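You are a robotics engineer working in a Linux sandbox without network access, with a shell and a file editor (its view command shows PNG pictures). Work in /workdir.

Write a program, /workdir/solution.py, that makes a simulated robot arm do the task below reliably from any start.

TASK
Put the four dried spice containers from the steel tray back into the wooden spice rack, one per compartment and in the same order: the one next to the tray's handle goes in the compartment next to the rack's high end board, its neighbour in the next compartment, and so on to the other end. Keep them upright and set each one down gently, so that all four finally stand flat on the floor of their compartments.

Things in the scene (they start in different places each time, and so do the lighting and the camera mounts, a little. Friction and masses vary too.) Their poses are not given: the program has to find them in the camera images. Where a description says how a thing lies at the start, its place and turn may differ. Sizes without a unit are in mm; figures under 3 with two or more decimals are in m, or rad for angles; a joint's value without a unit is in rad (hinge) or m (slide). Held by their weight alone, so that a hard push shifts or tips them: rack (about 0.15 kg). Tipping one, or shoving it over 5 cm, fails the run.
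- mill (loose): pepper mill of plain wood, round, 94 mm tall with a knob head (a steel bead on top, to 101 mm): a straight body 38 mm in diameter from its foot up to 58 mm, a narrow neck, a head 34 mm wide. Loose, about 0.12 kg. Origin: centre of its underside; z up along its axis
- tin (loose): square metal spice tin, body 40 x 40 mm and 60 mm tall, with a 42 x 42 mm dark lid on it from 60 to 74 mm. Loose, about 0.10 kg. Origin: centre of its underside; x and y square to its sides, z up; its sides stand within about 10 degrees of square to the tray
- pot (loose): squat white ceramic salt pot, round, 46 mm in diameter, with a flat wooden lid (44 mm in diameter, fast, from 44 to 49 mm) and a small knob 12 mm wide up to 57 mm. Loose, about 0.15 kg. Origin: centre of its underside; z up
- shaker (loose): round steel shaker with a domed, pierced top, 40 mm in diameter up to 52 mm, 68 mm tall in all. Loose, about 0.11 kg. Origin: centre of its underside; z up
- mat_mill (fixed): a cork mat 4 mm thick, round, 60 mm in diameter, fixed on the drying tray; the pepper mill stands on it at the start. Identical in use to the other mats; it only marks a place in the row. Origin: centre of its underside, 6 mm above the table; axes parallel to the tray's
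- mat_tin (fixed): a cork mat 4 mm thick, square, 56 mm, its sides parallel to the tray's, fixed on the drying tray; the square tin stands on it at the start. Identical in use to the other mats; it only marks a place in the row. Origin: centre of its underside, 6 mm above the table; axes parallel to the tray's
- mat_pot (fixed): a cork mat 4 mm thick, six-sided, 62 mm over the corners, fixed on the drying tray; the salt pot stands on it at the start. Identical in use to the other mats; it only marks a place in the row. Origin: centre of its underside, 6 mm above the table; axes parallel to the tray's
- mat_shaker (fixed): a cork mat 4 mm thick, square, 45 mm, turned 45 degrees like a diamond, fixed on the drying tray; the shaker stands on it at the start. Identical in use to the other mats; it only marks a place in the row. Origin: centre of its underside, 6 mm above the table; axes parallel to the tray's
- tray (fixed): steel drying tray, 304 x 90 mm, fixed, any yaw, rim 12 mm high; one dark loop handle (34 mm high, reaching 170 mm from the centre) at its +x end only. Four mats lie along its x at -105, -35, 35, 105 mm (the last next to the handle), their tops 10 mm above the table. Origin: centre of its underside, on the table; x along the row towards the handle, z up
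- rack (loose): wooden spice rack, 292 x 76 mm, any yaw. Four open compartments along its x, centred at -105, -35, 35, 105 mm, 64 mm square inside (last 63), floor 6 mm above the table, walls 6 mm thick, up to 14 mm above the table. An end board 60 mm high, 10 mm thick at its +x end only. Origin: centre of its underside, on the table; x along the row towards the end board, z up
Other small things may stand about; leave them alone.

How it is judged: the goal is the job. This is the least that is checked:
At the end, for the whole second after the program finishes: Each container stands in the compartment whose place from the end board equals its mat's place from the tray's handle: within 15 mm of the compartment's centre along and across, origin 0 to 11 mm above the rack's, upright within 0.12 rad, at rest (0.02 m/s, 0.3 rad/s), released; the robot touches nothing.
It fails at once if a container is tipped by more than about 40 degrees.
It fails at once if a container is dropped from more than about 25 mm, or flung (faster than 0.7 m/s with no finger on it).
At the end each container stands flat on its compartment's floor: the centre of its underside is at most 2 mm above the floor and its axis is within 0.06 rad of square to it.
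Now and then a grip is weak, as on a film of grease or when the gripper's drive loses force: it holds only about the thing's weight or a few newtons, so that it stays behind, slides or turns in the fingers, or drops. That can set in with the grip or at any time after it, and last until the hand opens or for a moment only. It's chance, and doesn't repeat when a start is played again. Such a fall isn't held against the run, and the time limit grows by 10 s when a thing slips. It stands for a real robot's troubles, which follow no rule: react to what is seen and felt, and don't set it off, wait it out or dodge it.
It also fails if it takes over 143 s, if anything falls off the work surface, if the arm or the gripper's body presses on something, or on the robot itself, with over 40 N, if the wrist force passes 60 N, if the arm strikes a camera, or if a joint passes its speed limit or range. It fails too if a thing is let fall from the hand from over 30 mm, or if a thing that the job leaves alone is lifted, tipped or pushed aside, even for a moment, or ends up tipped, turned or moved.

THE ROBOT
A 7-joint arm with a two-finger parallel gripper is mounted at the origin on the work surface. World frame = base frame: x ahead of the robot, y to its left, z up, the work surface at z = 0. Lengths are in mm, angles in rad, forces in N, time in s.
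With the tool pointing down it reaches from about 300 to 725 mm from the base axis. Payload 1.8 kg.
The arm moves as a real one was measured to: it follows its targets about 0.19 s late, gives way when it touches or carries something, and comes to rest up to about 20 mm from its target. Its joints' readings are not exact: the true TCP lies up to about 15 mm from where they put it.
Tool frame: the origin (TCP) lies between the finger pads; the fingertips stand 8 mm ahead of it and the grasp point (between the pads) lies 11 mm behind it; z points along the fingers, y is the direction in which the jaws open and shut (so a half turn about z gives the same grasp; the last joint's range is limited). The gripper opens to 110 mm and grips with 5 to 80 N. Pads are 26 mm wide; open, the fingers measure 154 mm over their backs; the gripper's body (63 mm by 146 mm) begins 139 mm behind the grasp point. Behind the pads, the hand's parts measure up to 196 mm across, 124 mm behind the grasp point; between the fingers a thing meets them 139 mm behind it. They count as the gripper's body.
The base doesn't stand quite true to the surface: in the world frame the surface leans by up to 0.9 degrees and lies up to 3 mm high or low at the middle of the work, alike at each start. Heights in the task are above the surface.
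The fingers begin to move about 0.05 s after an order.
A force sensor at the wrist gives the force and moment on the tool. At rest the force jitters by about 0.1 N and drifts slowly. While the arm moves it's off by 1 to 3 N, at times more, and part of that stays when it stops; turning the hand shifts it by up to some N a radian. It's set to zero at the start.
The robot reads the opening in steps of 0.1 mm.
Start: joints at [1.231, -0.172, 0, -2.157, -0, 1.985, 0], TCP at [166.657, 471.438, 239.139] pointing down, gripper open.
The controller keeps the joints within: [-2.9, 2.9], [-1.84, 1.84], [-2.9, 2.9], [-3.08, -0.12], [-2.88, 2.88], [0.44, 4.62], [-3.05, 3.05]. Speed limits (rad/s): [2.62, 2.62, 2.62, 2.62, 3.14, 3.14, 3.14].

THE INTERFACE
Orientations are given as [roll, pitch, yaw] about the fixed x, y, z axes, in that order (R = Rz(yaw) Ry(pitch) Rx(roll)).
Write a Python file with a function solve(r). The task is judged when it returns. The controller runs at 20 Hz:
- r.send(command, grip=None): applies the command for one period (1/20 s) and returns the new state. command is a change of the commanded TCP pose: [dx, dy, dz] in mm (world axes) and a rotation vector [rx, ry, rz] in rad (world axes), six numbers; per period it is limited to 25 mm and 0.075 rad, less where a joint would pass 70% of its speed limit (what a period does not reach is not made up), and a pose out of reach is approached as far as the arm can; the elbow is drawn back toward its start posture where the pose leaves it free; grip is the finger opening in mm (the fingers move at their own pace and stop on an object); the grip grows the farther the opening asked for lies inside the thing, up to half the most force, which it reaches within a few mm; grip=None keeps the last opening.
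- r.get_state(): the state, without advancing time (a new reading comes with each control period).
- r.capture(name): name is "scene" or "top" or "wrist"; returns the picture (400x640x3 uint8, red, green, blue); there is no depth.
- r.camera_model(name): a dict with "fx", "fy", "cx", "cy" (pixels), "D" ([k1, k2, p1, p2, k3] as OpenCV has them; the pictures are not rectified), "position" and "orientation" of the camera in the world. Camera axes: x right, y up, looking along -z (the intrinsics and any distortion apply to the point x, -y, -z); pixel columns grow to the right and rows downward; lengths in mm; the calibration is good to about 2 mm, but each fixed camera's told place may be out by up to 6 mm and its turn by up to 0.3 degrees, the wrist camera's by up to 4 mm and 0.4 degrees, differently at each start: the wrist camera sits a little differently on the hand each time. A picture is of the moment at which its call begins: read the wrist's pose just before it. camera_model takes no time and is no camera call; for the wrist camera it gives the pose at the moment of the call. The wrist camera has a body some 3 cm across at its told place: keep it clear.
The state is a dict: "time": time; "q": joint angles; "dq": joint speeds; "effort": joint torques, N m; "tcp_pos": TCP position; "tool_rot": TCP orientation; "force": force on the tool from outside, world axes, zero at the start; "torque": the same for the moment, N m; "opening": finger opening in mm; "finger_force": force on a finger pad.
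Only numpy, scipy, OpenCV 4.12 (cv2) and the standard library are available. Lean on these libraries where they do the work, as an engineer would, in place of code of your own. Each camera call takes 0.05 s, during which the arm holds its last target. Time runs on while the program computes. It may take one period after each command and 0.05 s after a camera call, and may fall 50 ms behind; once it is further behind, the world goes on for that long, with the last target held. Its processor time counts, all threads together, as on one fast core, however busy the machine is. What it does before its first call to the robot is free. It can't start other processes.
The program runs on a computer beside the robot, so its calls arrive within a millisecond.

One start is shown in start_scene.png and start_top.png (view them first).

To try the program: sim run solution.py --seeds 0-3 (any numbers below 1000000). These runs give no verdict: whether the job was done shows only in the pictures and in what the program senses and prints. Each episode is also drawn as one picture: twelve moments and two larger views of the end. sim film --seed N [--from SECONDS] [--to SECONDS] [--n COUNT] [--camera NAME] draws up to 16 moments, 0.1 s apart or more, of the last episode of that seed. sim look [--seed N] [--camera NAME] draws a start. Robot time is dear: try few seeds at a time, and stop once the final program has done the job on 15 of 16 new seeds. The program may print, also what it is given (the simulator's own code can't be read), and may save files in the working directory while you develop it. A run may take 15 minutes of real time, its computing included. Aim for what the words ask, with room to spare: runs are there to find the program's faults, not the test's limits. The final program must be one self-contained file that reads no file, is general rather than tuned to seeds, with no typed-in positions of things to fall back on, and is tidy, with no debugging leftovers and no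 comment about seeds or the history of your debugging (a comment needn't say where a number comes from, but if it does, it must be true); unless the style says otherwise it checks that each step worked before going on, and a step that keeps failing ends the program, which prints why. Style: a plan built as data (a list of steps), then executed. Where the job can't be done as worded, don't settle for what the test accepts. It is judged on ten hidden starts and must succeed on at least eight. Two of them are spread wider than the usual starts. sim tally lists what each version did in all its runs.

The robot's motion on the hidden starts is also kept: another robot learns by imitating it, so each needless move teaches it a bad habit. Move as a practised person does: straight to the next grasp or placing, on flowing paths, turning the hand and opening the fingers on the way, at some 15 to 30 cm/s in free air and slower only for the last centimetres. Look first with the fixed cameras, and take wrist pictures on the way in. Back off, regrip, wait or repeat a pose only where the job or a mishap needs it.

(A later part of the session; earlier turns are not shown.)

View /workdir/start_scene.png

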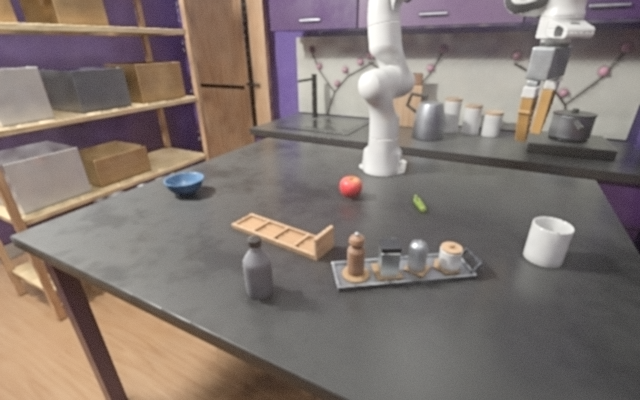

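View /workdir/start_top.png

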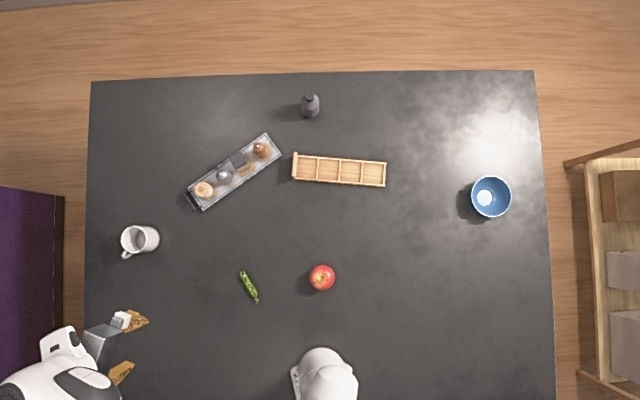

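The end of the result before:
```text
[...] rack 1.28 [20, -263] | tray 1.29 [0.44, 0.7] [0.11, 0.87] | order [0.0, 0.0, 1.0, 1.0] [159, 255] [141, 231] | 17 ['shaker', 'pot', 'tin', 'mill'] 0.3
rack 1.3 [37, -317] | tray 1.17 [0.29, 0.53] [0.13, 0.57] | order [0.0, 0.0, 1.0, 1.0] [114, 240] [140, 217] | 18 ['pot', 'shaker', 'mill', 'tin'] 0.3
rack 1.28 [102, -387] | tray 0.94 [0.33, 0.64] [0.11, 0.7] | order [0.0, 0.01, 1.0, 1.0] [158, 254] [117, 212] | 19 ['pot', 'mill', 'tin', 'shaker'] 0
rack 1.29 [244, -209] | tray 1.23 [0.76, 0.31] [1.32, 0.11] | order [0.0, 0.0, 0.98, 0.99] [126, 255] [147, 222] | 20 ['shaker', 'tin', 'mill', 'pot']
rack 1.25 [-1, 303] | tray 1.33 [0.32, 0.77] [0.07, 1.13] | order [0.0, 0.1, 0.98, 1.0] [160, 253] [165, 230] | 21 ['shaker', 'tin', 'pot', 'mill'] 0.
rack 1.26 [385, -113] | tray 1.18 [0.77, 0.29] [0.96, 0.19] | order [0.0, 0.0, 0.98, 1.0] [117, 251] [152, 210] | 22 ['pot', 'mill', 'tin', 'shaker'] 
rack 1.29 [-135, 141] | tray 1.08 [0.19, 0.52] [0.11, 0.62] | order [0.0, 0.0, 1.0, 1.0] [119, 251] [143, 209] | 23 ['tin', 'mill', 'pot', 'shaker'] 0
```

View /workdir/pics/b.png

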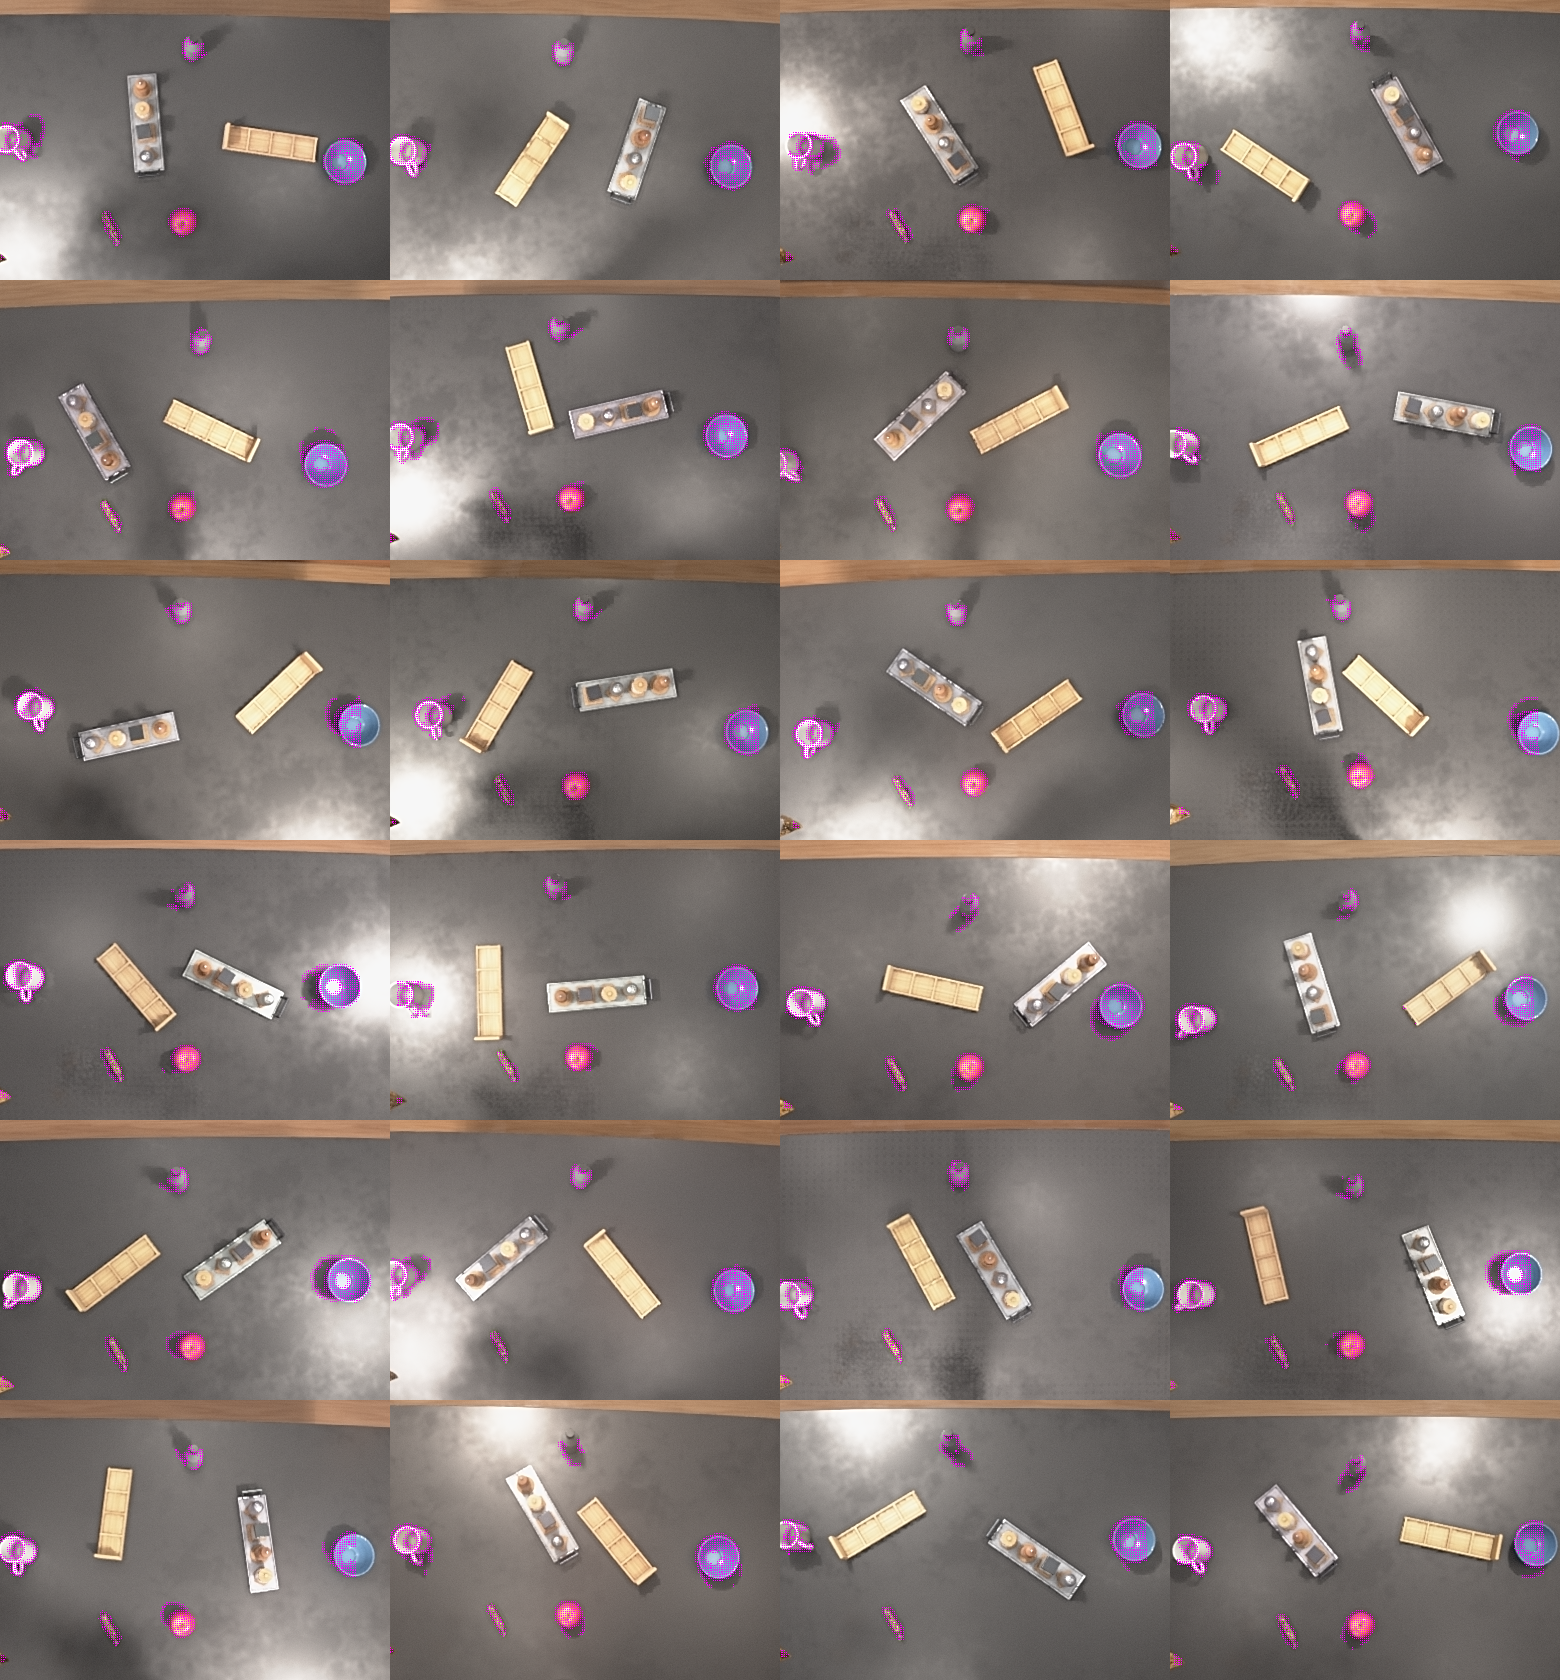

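```bash
cd /workdir; sim run dev/grab.py --seeds 24-59 > dev/grab.log; grep -E "^seed|ID" dev/grab.log | paste - - | awk '{gsub(":","",$2); system("mv data/g"$NF".pkl data/s"$2".pkl")}'
python3 - <<'E'
s=open('dev/p1.py').read()
a=s.index("def handle_evidence"); b=s.index("def find_tray")
s=s[:a]+'''def handle_evidence(view, tray):
    """How much detail shows where the handle would be, just beyond the tray's +x end."""
    patch = np.log(view.plan_view(tray @ level(167, 0, 28), 8, 34, 1)[0].mean(2) + 20)
    return np.abs(np.diff(patch, axis=0)).mean() + np.abs(np.diff(patch, axis=1)).mean()


'''+s[b:]
s=s[:s.index("\ndef h2")]
s=s.replace("[round(float(handle_evidence(top, p)),2) for p in both_ways(pose)],[round(float(h2(top, p)),2) for p in both_ways(pose)]","[round(float(handle_evidence(top, p)*10),2) for p in both_ways(pose)]")
a=s.index("HANDLE = [");b=s.index("\n\n\n@dataclass"); s=s[:a]+"HANDLE = box((150, 170), (-31, 31), (12, 34))"+s[b:]
a=s.index("    options = []\n    for guess in both"); b=s.index("def tray_score")
s=s[:a]+'''    options = []
    for guess in both_ways(rough):
        _, pose = top.search(RACK[:2], guess, nudge_grid(18, 3), top.blocked)
        s1, pose = top.refine(RACK, pose, guess, ON_TABLE, top.blocked)
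        _, aside = scene.search(RACK[:2], pose, nudge_grid(12, 3, dz=range(-12, 13, 3)), scene.blocked)
        s2, aside = scene.refine(RACK[:2], aside, pose, (8, 8, 8, 0.01, 0.01, 0.02), scene.blocked)
        evidence = 0.0; e=[]
        for view, seen in ((top, pose), (scene, aside)):
            board = view.mask([seen(END_BOARD.corners - 0.1 * (END_BOARD.corners - (141, 0, 0)))], margin=0) > view.mask([seen(RACK_BODY.corners)], margin=1)
            e.append((2 * woodiness(view.image[board]) - 1).sum())
        options.append((sum(e), pose, [round(float(x),2) for x in (s1,s2,*e)]))
    options.sort(key=lambda o:-o[0])
    DBG('rack', round(score,2), [o[2] for o in options])
    return max(options, key=lambda o: o[0])[1]


'''+s[b:]
open('dev/p1.py','w').write(s)
E
sed -i 's/range(24)/range(24,60)/; s/out\[:12\]/out[:18]/; s/out\[12:\]/out[18:]/' dev/t1.py; sed -i 's/print(i,order,round(time.time()-t,2))/print(i)/' dev/t1.py; python3 dev/t1.py | sed 's/order \[[^]]*\]//'; python3 -c "
import sys; sys.path.insert(0,'dev')
from geo import load
from p1 import *
for i in (1,10,15,17,18):
  d=load(i); survey(View(d['top'],d['top_m']),View(d['scene'],d['scene_m'])); print()"
```

View /workdir/pics/a.png

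```text
rack 1.32 [[0.68, 0.71, 3.3, 235.0], [0.63, 0.53, -46.6, -81.0]] | tray 1.26 [0.55, 0.15] |  [87, 248] [152, 200] | 24
rack 1.29 [[0.6, 0.77, 0.0, 61.3], [0.57, 0.65, -90.0, -113.8]] | tray 1.16 [0.19, 0.4] |  [149, 254] [158, 216] | 25
rack 1.25 [[0.65, 0.62, 39.3, 258.8], [0.46, 0.52, -0.4, -53.0]] | tray 1.26 [0.56, 0.18] |  [119, 247] [139, 188] | 26
rack 1.32 [[0.69, 0.75, 0.0, 229.0], [0.64, 0.66, -89.0, -135.2]] | tray 1.07 [0.21, 0.49] |  [124, 253] [143, 230] | 27
rack 1.32 [[0.75, 0.73, 4.2, 159.0], [0.51, 0.57, 11.7, -94.0]] | tray 1.18 [0.08, 0.82] |  [119, 253] [155, 221] | 28
rack 1.3 [[0.73, 0.79, 28.0, 47.6], [0.64, 0.65, 0.0, -100.0]] | tray 1.27 [0.14, 0.87] |  [154, 255] [144, 227] | 29
rack 1.3 [[0.7, 0.62, 32.7, 204.0], [0.45, 0.69, 0.0, 0.0]] | tray 1.3 [0.39, 0.14] |  [108, 250] [153, 191] | 30
rack 1.27 [[0.67, 0.49, 0.0, 180.3], [0.58, 0.36, -48.6, -122.0]] | tray 1.29 [0.1, 1.0] |  [144, 251] [162, 246] | 31
rack 1.24 [[0.45, 0.46, -99.4, -119.7], [0.51, 0.55, 0.0, -238.7]] | tray 1.37 [0.14, 1.44] |  [127, 252] [160, 217] | 32
rack 1.28 [[0.64, 0.57, 33.0, 0.0], [0.54, 0.46, -1.1, -264.0]] | tray 1.37 [0.1, 0.71] |  [147, 254] [166, 236] | 33
rack 1.29 [[0.7, 0.76, 0.0, 104.9], [0.48, 0.65, -25.55, -61.0]] | tray 1.32 [0.31, 0.11] |  [116, 247] [159, 212] | 34
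rack 1.31 [[0.66, 0.5, 23.8, 170.7], [0.57, 0.41, -0.7, -89.0]] | tray 1.17 [0.93, 0.17] |  [141, 254] [156, 224] | 35
rack 1.3 [[0.67, 0.7, 0.0, 121.8], [0.6, 0.59, -45.0, -62.0]] | tray 1.24 [0.17, 0.87] |  [134, 251] [137, 206] | 36
rack 1.31 [[0.66, 0.67, 0.0, 280.0], [0.6, 0.56, -52.5, -51.4]] | tray 1.17 [0.38, 0.15] |  [96, 247] [149, 219] | 37
rack 1.27 [[0.62, 0.75, 53.8, 98.0], [0.54, 0.6, -3.65, -170.9]] | tray 1.2 [0.4, 0.18] |  [130, 247] [156, 205] | 38
rack 1.33 [[0.76, 0.69, 0.0, 170.65], [0.67, 0.6, -64.0, -90.0]] | tray 1.29 [0.31, 0.68] |  [140, 255] [124, 217] | 39
rack 1.29 [[0.67, 0.51, 2.6, 79.3], [0.6, 0.41, -47.3, -324.4]] | tray 1.21 [0.09, 0.56] |  [118, 250] [158, 226] | 40
rack 1.25 [[0.68, 0.69, 5.6, 16.0], [0.51, 0.56, 4.0, -214.2]] | tray 1.19 [0.8, 0.07] |  [139, 253] [162, 228] | 41
rack 1.3 [[0.69, 0.73, 0.0, 63.5], [0.64, 0.64, -41.2, -147.0]] | tray 1.14 [0.38, 0.19] |  [140, 249] [127, 224] | 42
rack 1.29 [[0.62, 0.71, 72.4, 137.7], [0.54, 0.59, 0.0, -74.0]] | tray 1.0 [0.6, 0.21] |  [116, 219] [100, 190] | 43
rack 1.3 [[0.72, 0.8, 31.9, 73.8], [0.57, 0.67, 0.0, -57.3]] | tray 1.13 [0.77, 0.09] |  [116, 252] [133, 228] | 44
rack 1.29 [[0.66, 0.64, 6.0, 28.0], [0.54, 0.43, 6.9, -97.4]] | tray 1.23 [0.37, 0.16] |  [108, 243] [136, 199] | 45
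rack 1.3 [[0.69, 0.76, 0.0, 60.4], [0.65, 0.63, -63.8, -138.1]] | tray 1.27 [0.67, 0.14] |  [116, 255] [171, 245] | 46
rack 1.31 [[0.69, 0.8, 0.0, 50.0], [0.62, 0.68, -72.0, -108.0]] | tray 1.23 [0.09, 1.37] |  [141, 253] [174, 242] | 47
rack 1.3 [[0.68, 0.7, 44.6, 102.4], [0.59, 0.55, -6.8, -204.0]] | tray 1.33 [1.05, 0.31] |  [163, 255] [117, 216] | 48
rack 1.31 [[0.76, 0.72, 0.0, 198.0], [0.65, 0.62, -73.0, -102.8]] | tray 1.31 [0.78, 0.23] |  [103, 254] [116, 214] | 49
rack 1.31 [[0.73, 0.48, 9.2, 3.9], [0.5, 0.39, 5.9, -130.1]] | tray 1.26 [0.74, 0.12] |  [102, 245] [141, 196] | 50
rack 1.28 [[0.65, 0.5, 79.9, 83.5], [0.6, 0.66, 0.0, -172.0]] | tray 1.23 [0.11, 0.64] |  [121, 249] [140, 219] | 51
rack 1.29 [[0.67, 0.61, 7.0, 263.2], [0.51, 0.62, 7.9, 0.0]] | tray 1.25 [0.1, 0.56] |  [122, 255] [161, 233] | 52
rack 1.31 [[0.68, 0.73, 44.0, 78.9], [0.58, 0.6, 0.0, -207.0]] | tray 1.22 [0.86, 0.09] |  [145, 255] [126, 192] | 53
rack 1.28 [[0.67, 0.57, 0.0, 202.0], [0.62, 0.48, -27.0, -106.0]] | tray 1.27 [0.4, 0.13] |  [131, 227] [132, 182] | 54
rack 1.29 [[0.66, 0.58, 26.0, 329.6], [0.52, 0.52, 5.3, -93.0]] | tray 1.33 [0.14, 0.42] |  [134, 210] [133, 179] | 55
rack 1.27 [[0.62, 0.49, 51.2, 88.4], [0.58, 0.43, 0.0, -106.5]] | tray 1.16 [0.34, 0.2] |  [100, 251] [138, 174] | 56
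rack 1.34 [[0.69, 0.69, 0.0, 30.2], [0.62, 0.57, -56.0, -208.0]] | tray 1.22 [0.1, 0.81] |  [100, 244] [103, 181] | 57
rack 1.31 [[0.69, 0.67, 0.0, 285.7], [0.53, 0.5, -106.9, -163.0]] | tray 1.15 [0.12, 0.39] |  [156, 255] [153, 226] | 58
rack 1.27 [[0.67, 0.69, 19.9, 300.0], [0.48, 0.56, 3.9, -67.8]] | tray 1.36 [0.16, 0.41] |  [118, 252] [177, 208] | 59
rack 1.29 [[0.67, 0.74, 2.0, 54.5], [0.55, 0.55, 5.4, -214.0]] | tray 1.29 [0.69, 0.11] | order [0.0, 0.0, 1.0, 1.0] [142, 241] [124, 228] | 
rack 1.31 [[0.75, 0.72, 0.0, 45.1], [0.69, 0.61, -48.6, -85.8]] | tray 1.29 [0.09, 0.55] | order [0.0, 0.0, 1.0, 1.0] [117, 251] [167, 234] | 
rack 1.29 [[0.39, 0.65, -77.0, 86.3], [0.43, 0.42, 0.0, -45.0]] | tray 1.23 [0.08, 0.55] | order [0.0, 0.0, 1.0, 1.0] [122, 254] [156, 201] | 
rack 1.28 [[0.68, 0.64, 0.0, 6.0], [0.51, 0.54, 9.6, -201.0]] | tray 1.29 [0.11, 0.87] | order [0.0, 0.0, 1.0, 1.0] [159, 255] [141, 231] | 
rack 1.3 [[0.68, 0.5, 47.9, -20.9], [0.55, 0.4, 0.0, -140.3]] | tray 1.17 [0.13, 0.57] | order [0.0, 0.0, 1.0, 1.0] [114, 240] [140, 217] |
```

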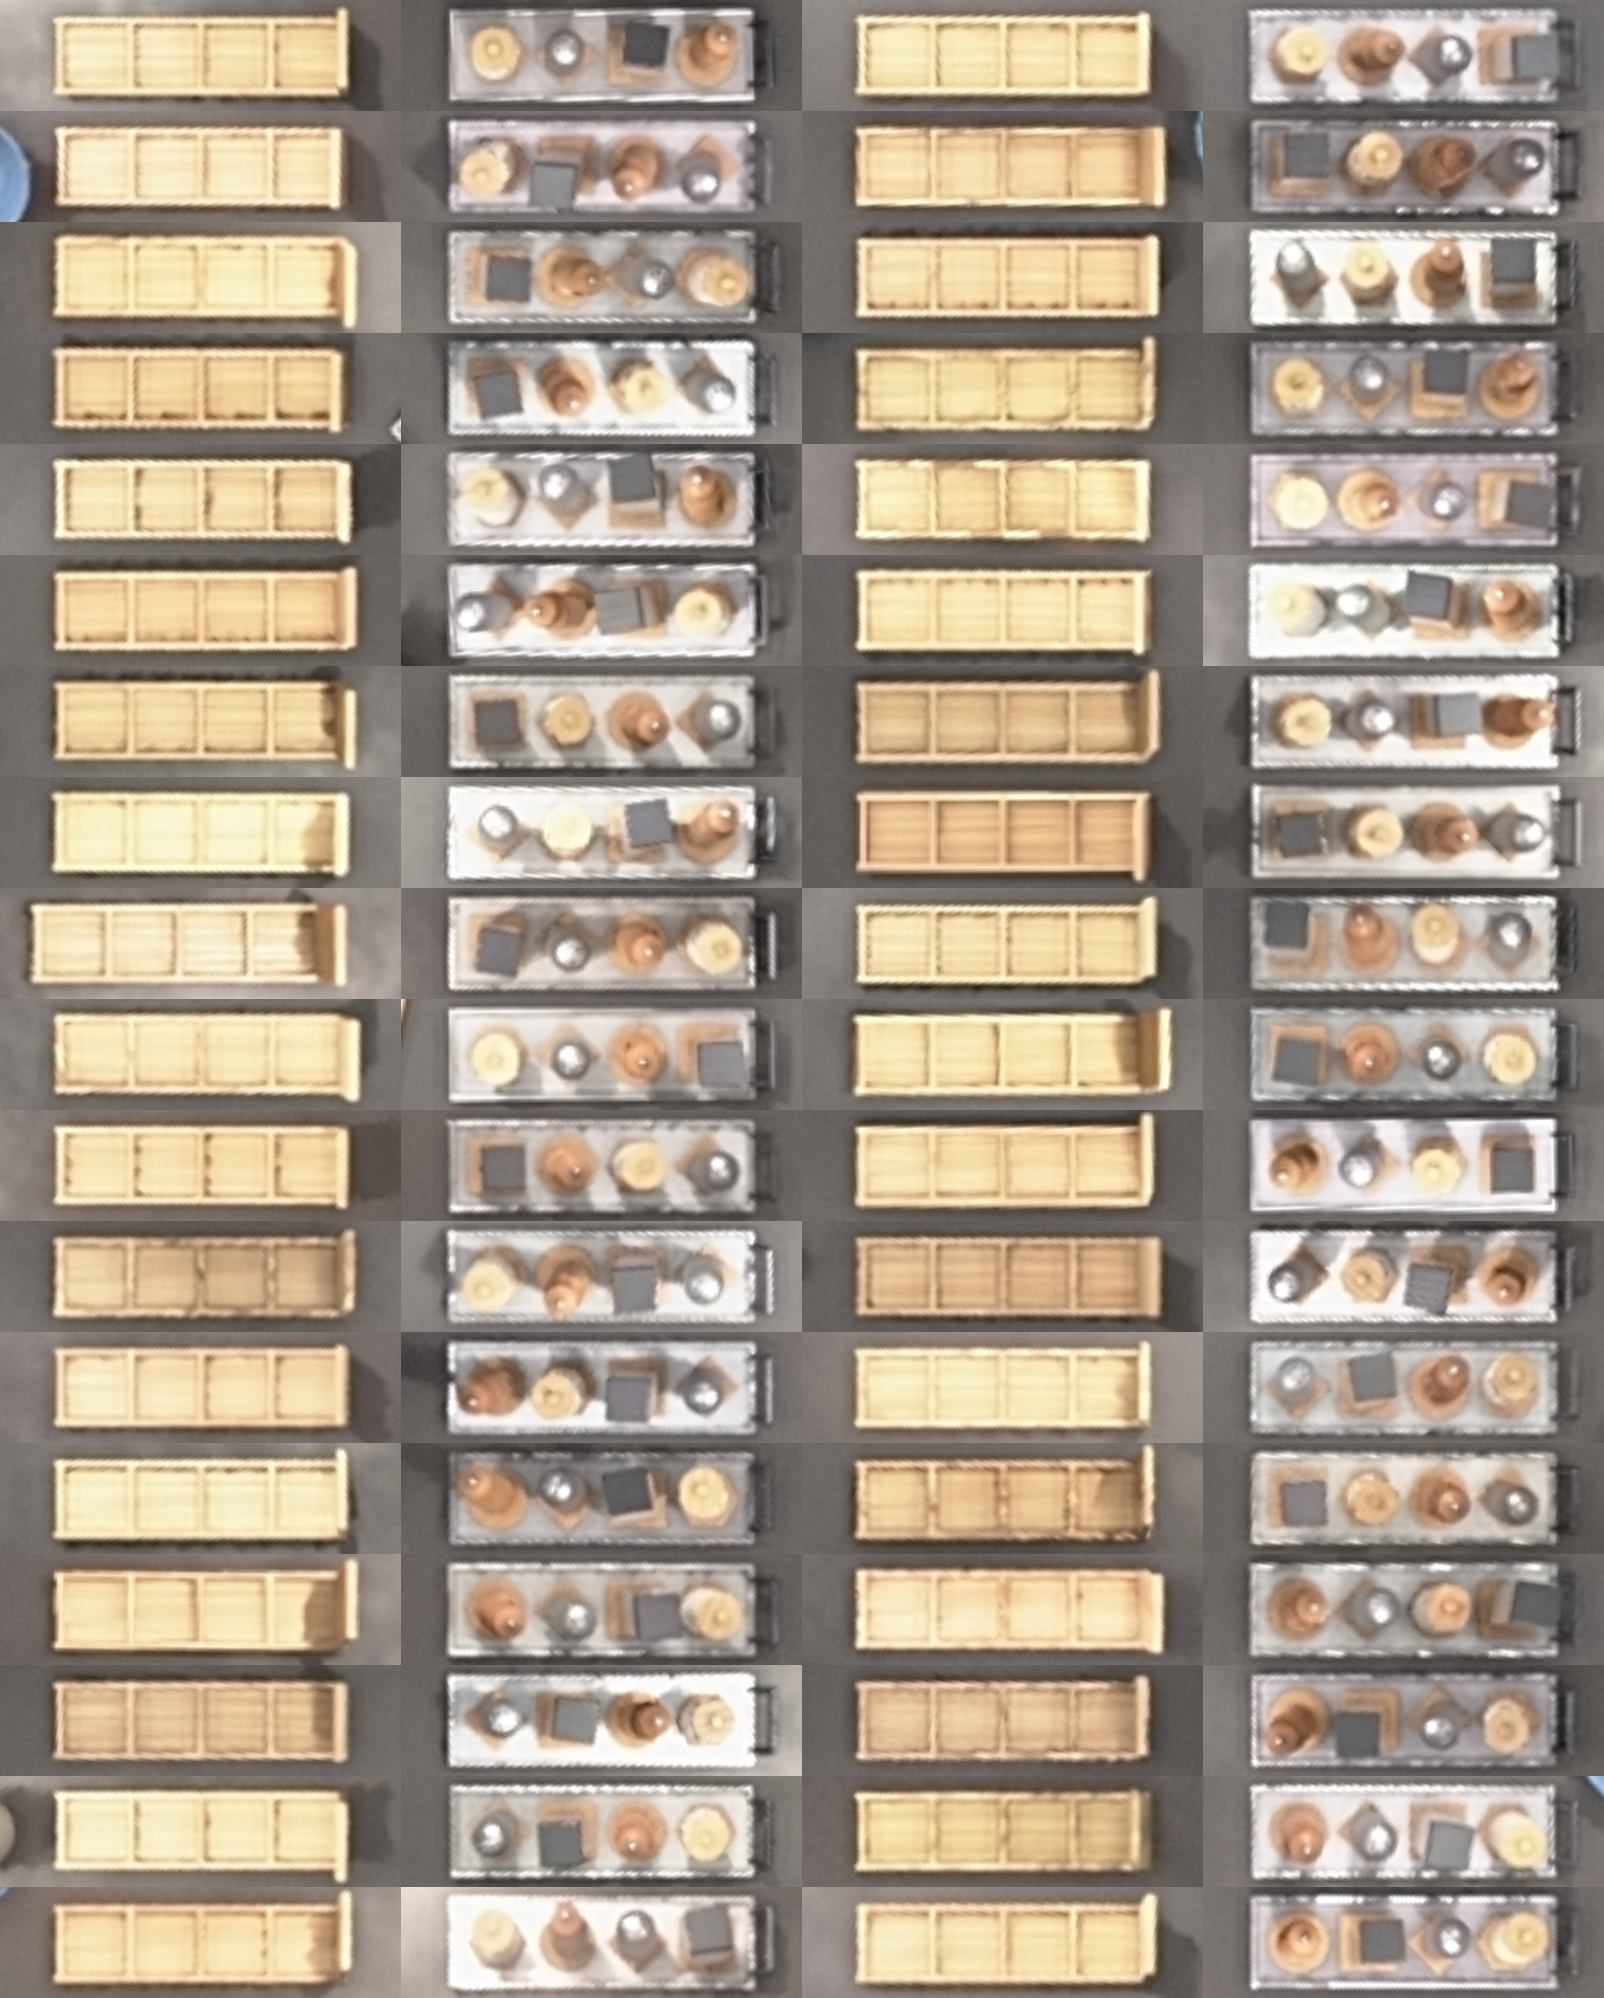

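```bash
cd /workdir; python3 - <<'E'
s=open('dev/p1.py').read()
a=s.index("    options = []\n    for guess in both"); b=s.index("def tray_score")
s=s[:a]+'''    options = []
    for guess in both_ways(rough):
        _, pose = top.search(RACK, guess, nudge_grid(30, 2.5, dyaw=(-0.025, 0, 0.025)), top.blocked, spacing=3)
        fit, pose = top.refine(RACK, pose, guess, ON_TABLE, top.blocked)
        _, aside = scene.search(RACK[:2], pose, nudge_grid(12, 3, dz=range(-12, 13, 3)), scene.blocked)
        _, aside = scene.refine(RACK[:2], aside, pose, (8, 8, 8, 0.01, 0.01, 0.02), scene.blocked)
        options.append((fit + (board_evidence(top, pose) + board_evidence(scene, aside)) / 1000, pose))
    DBG('rack', round(abs(options[0][0]-options[1][0]),2))
    return max(options, key=lambda option: option[0])[1]


'''+s[b:]
s=s.replace("def find_rack(",'''def board_evidence(view, rack):
    """Wooden pixels less other pixels, where the end board would stand out from the rack's body."""
    board = view.mask([rack(box((137, 145), (-34, 34), (0, 54)))], margin=0)
    body = view.mask([rack(RACK_BODY.corners)], margin=1)
    return float((2 * woodiness(view.image[board > body]) - 1).sum())


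def find_rack(''')
open('dev/p1.py','w').write(s)
E
cat > dev/t3.py <<'E'
from geo import load
from p1 import *
import p1
from viz import *
m=[]
p1.DBG=lambda *a: m.append(a[1]) if a[0]=='rack' else None
for i in range(60):
  d=load(i); survey(View(d['top'],d['top_m']),View(d['scene'],d['scene_m']))
print(sorted(m))
def tips(o): return [Part(np.vstack([box((-9,9),(s*o/2,s*(o/2+1.5)),(8,)),box((-11.5,11.5),(s*o/2,s*(o/2+19)),(-45,))]),ANY) for s in (-1,1)]
out=[];D=[]
for i in range(60):
  d=load(i); st=d['state']; T=from_euler(st['tcp_pos'],st['tool_rot']); o=st['opening']
  v=View(d['wrist'],d['wrist_m'],[T(box((-14,14),(s*o/2-s*3,s*(o/2+30)),(-35,-100))) for s in (-1,1)])
  s0,p=v.search(tips(o),T,nudge_grid(7,1,dz=(-4,0,4)),v.blocked,spacing=2,blur=1)
  s,p=v.refine(tips(o),p,T,(4,4,3,1e-4,1e-4,.005),v.blocked,ranges=(2,2),spacing=2)
  D.append([*T.inv()(p.p),s])
  if i<12: out.append(overlay(v,[(tips(o),p,v.blocked,(0,255,0))],3)[600:850,570:1430])
D=np.array(D); print(D.round(1)[:15],D.mean(0),D.std(0),D.min(0),D.max(0))
cv2.imwrite('/workdir/pics/a.png',np.hstack([np.vstack(out[:6]),np.vstack(out[6:])])[...,::-1])
E
python3 dev/t3.py
```

View /workdir/pics/a.png

```text
[0.23, 0.23, 0.24, 0.25, 0.25, 0.27, 0.27, 0.28, 0.28, 0.28, 0.28, 0.29, 0.29, 0.3, 0.32, 0.32, 0.32, 0.34, 0.34, 0.35, 0.35, 0.36, 0.36, 0.37, 0.37, 0.37, 0.38, 0.38, 0.39, 0.39, 0.39, 0.39, 0.39, 0.41, 0.41, 0.41, 0.41, 0.42, 0.43, 0.43, 0.44, 0.44, 0.44, 0.45, 0.46, 0.47, 0.47, 0.48, 0.48, 0.48, 0.49, 0.49, 0.54, 0.55, 0.56, 0.56, 0.57, 0.57, 0.58, 0.7]
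[[-3.9 -0.8  0.1  0.7]
 [ 1.8 -4.3 -0.3  0.7]
 [-4.8 -0.6  1.1  0.7]
 [-1.8 -1.5 -0.1  0.7]
 [-2.4 -1.6  3.7  0.7]
 [ 0.5 -0.5  1.7  0.6]
 [ 2.7 -0.7 -1.3  0.6]
 [-0.3 -2.3  0.4  0.5]
 [ 2.2 -2.7 -0.3  0.6]
 [ 4.3 -0.  -0.3  0.6]
 [ 1.  -4.5  2.7  0.6]
 [-6.5 -0.1  2.2  0.7]
 [ 4.2 -1.8 -1.2  0.6]
 [-2.3  0.9 -0.9  0.6]
 [-4.1 -0.7  0.5  0.6]] [ 0.72661578 -1.74596325  0.82595899  0.61274261] [3.38704798 1.52994102 1.60744823 0.04953783] [-6.52224565 -5.10953805 -1.65633419  0.47750729] [7.26819702 1.63300225 3.8601332  0.69780523]
```

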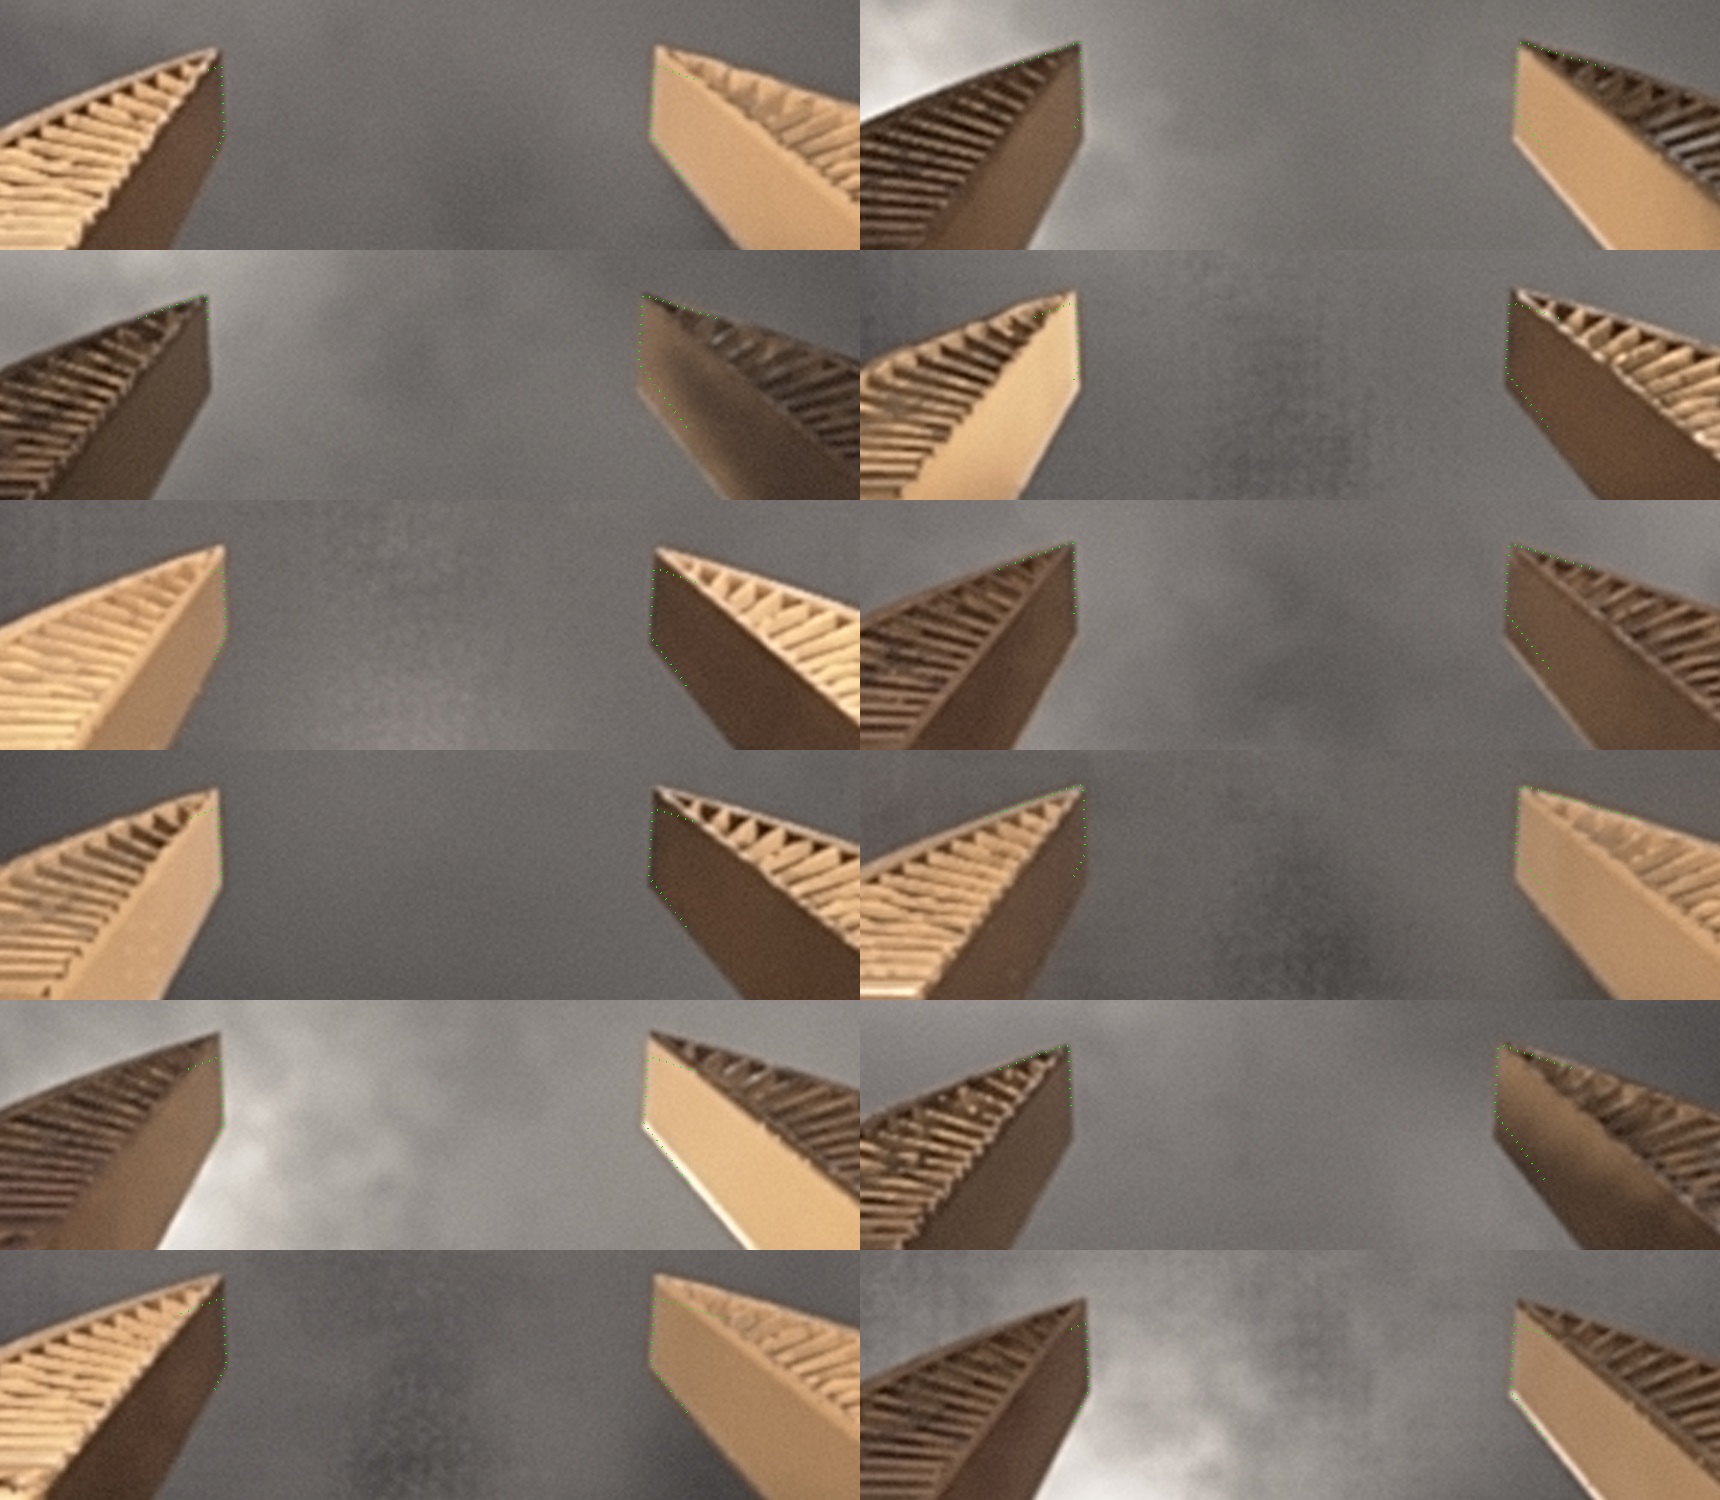

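```bash
cd /workdir; sed -i 's/box((-9,9),/box((-12,12),/; s/box((-11.5,11.5),(s\*o\/2,s\*(o\/2+19))/box((-13,13),(s*o\/2,s*(o\/2+17))/; s/^for i in range(60):\n  d=load(i); survey//' dev/t3.py; python3 - <<'E'
s=open('/workdir/dev/t3.py').read()
s=s.replace("for i in range(60):\n  d=load(i); survey","for i in range(0):\n  d=load(i); survey").replace("if i<12","if i<6").replace("out[:6]","out[:3]").replace("out[6:]","out[3:]")
open('/workdir/dev/t3.py','w').write(s)
E
python3 dev/t3.py
cat > dev/fir.py <<'E'
from geo import *
log,pics=pickle.load(open('/workdir/data/ex1.pkl','rb'))
from scipy.optimize import least_squares
from scipy.signal import lfilter
C=np.array([c for c,s in log]);P=np.array([[*s['tcp_pos'],s['tool_rot'][2]] for c,s in log]);T=np.array([s['time'] for c,s in log])
k=np.round(T/.05).astype(int); Cf=np.zeros((k[-1]+1,4)); Pf=Cf*np.nan
for i in range(len(k)): Cf[k[i]:]=C[i]; Pf[k[i]]=P[i]
Cf[:k[0]+1]=C[0]
dC=np.diff(Cf,axis=0); dP=np.diff(Pf,axis=0)
for ax in ([0,1,2],[3]):
  def f(x):
    a=[1,x[0],x[1]]; b=np.array([x[2],x[3],1-x[2]-x[3]])*sum(a)
    e=(lfilter(b,a,dC[:,ax],axis=0)-dP[:,ax]).ravel(); return e[np.isfinite(e)]
  r=least_squares(f,[-1,.3,.1,.4],bounds=([-2,0,0,0],[0,1,1,1]));x=r.x;print(x,np.std(r.fun))
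  a=[1,x[0],x[1]]; h=lfilter(np.array([x[2],x[3],1-x[2]-x[3]])*sum(a),a,np.eye(16)[0]); print(h.round(2),(h*np.arange(16)).sum())
E
python3 dev/fir.py
```

View /workdir/pics/a.png

```text
[]
[[-1.4 -0.8 -0.   0.7]
 [-0.6 -4.3 -0.3  0.7]
 [-1.3 -0.6  0.9  0.7]
 [ 1.  -1.5 -0.3  0.6]
 [ 1.9 -1.7  3.7  0.6]
 [ 4.7 -0.6  2.4  0.7]
 [ 0.5 -0.6 -2.1  0.7]
 [-1.5 -2.2  0.   0.7]
 [-0.1 -2.7 -0.6  0.7]
 [ 1.6  0.2 -0.3  0.7]
 [-1.5 -4.5  2.8  0.7]
 [-2.1  0.3  1.4  0.8]
 [ 1.8 -1.9 -1.4  0.7]
 [ 1.8  0.8 -1.4  0.6]
 [-1.4 -0.6  0.5  0.8]] [ 1.01396231 -1.81294583  0.65574314  0.70568907] [2.10076611 1.58999424 1.75064904 0.04830944] [-2.4375183  -5.43377041 -2.59686169  0.60489821] [6.06129552 1.6413949  3.94840781 0.78718477]
[-1.45740421e+00  6.02955005e-01  2.56156789e-13  2.33621524e-12] 0.37225451124865955
[ 0.    0.    0.15  0.21  0.22  0.19  0.15  0.1   0.06  0.02 -0.   -0.02
 -0.02 -0.02 -0.02 -0.02] 3.7842718704619482
[-1.05013194e+00  2.88621689e-01  2.95365859e-13  7.21965989e-02] 0.0005316802458251916
[0.   0.02 0.24 0.25 0.19 0.13 0.08 0.05 0.03 0.01 0.01 0.   0.   0.
 0.   0.  ] 3.9126898961802627
```

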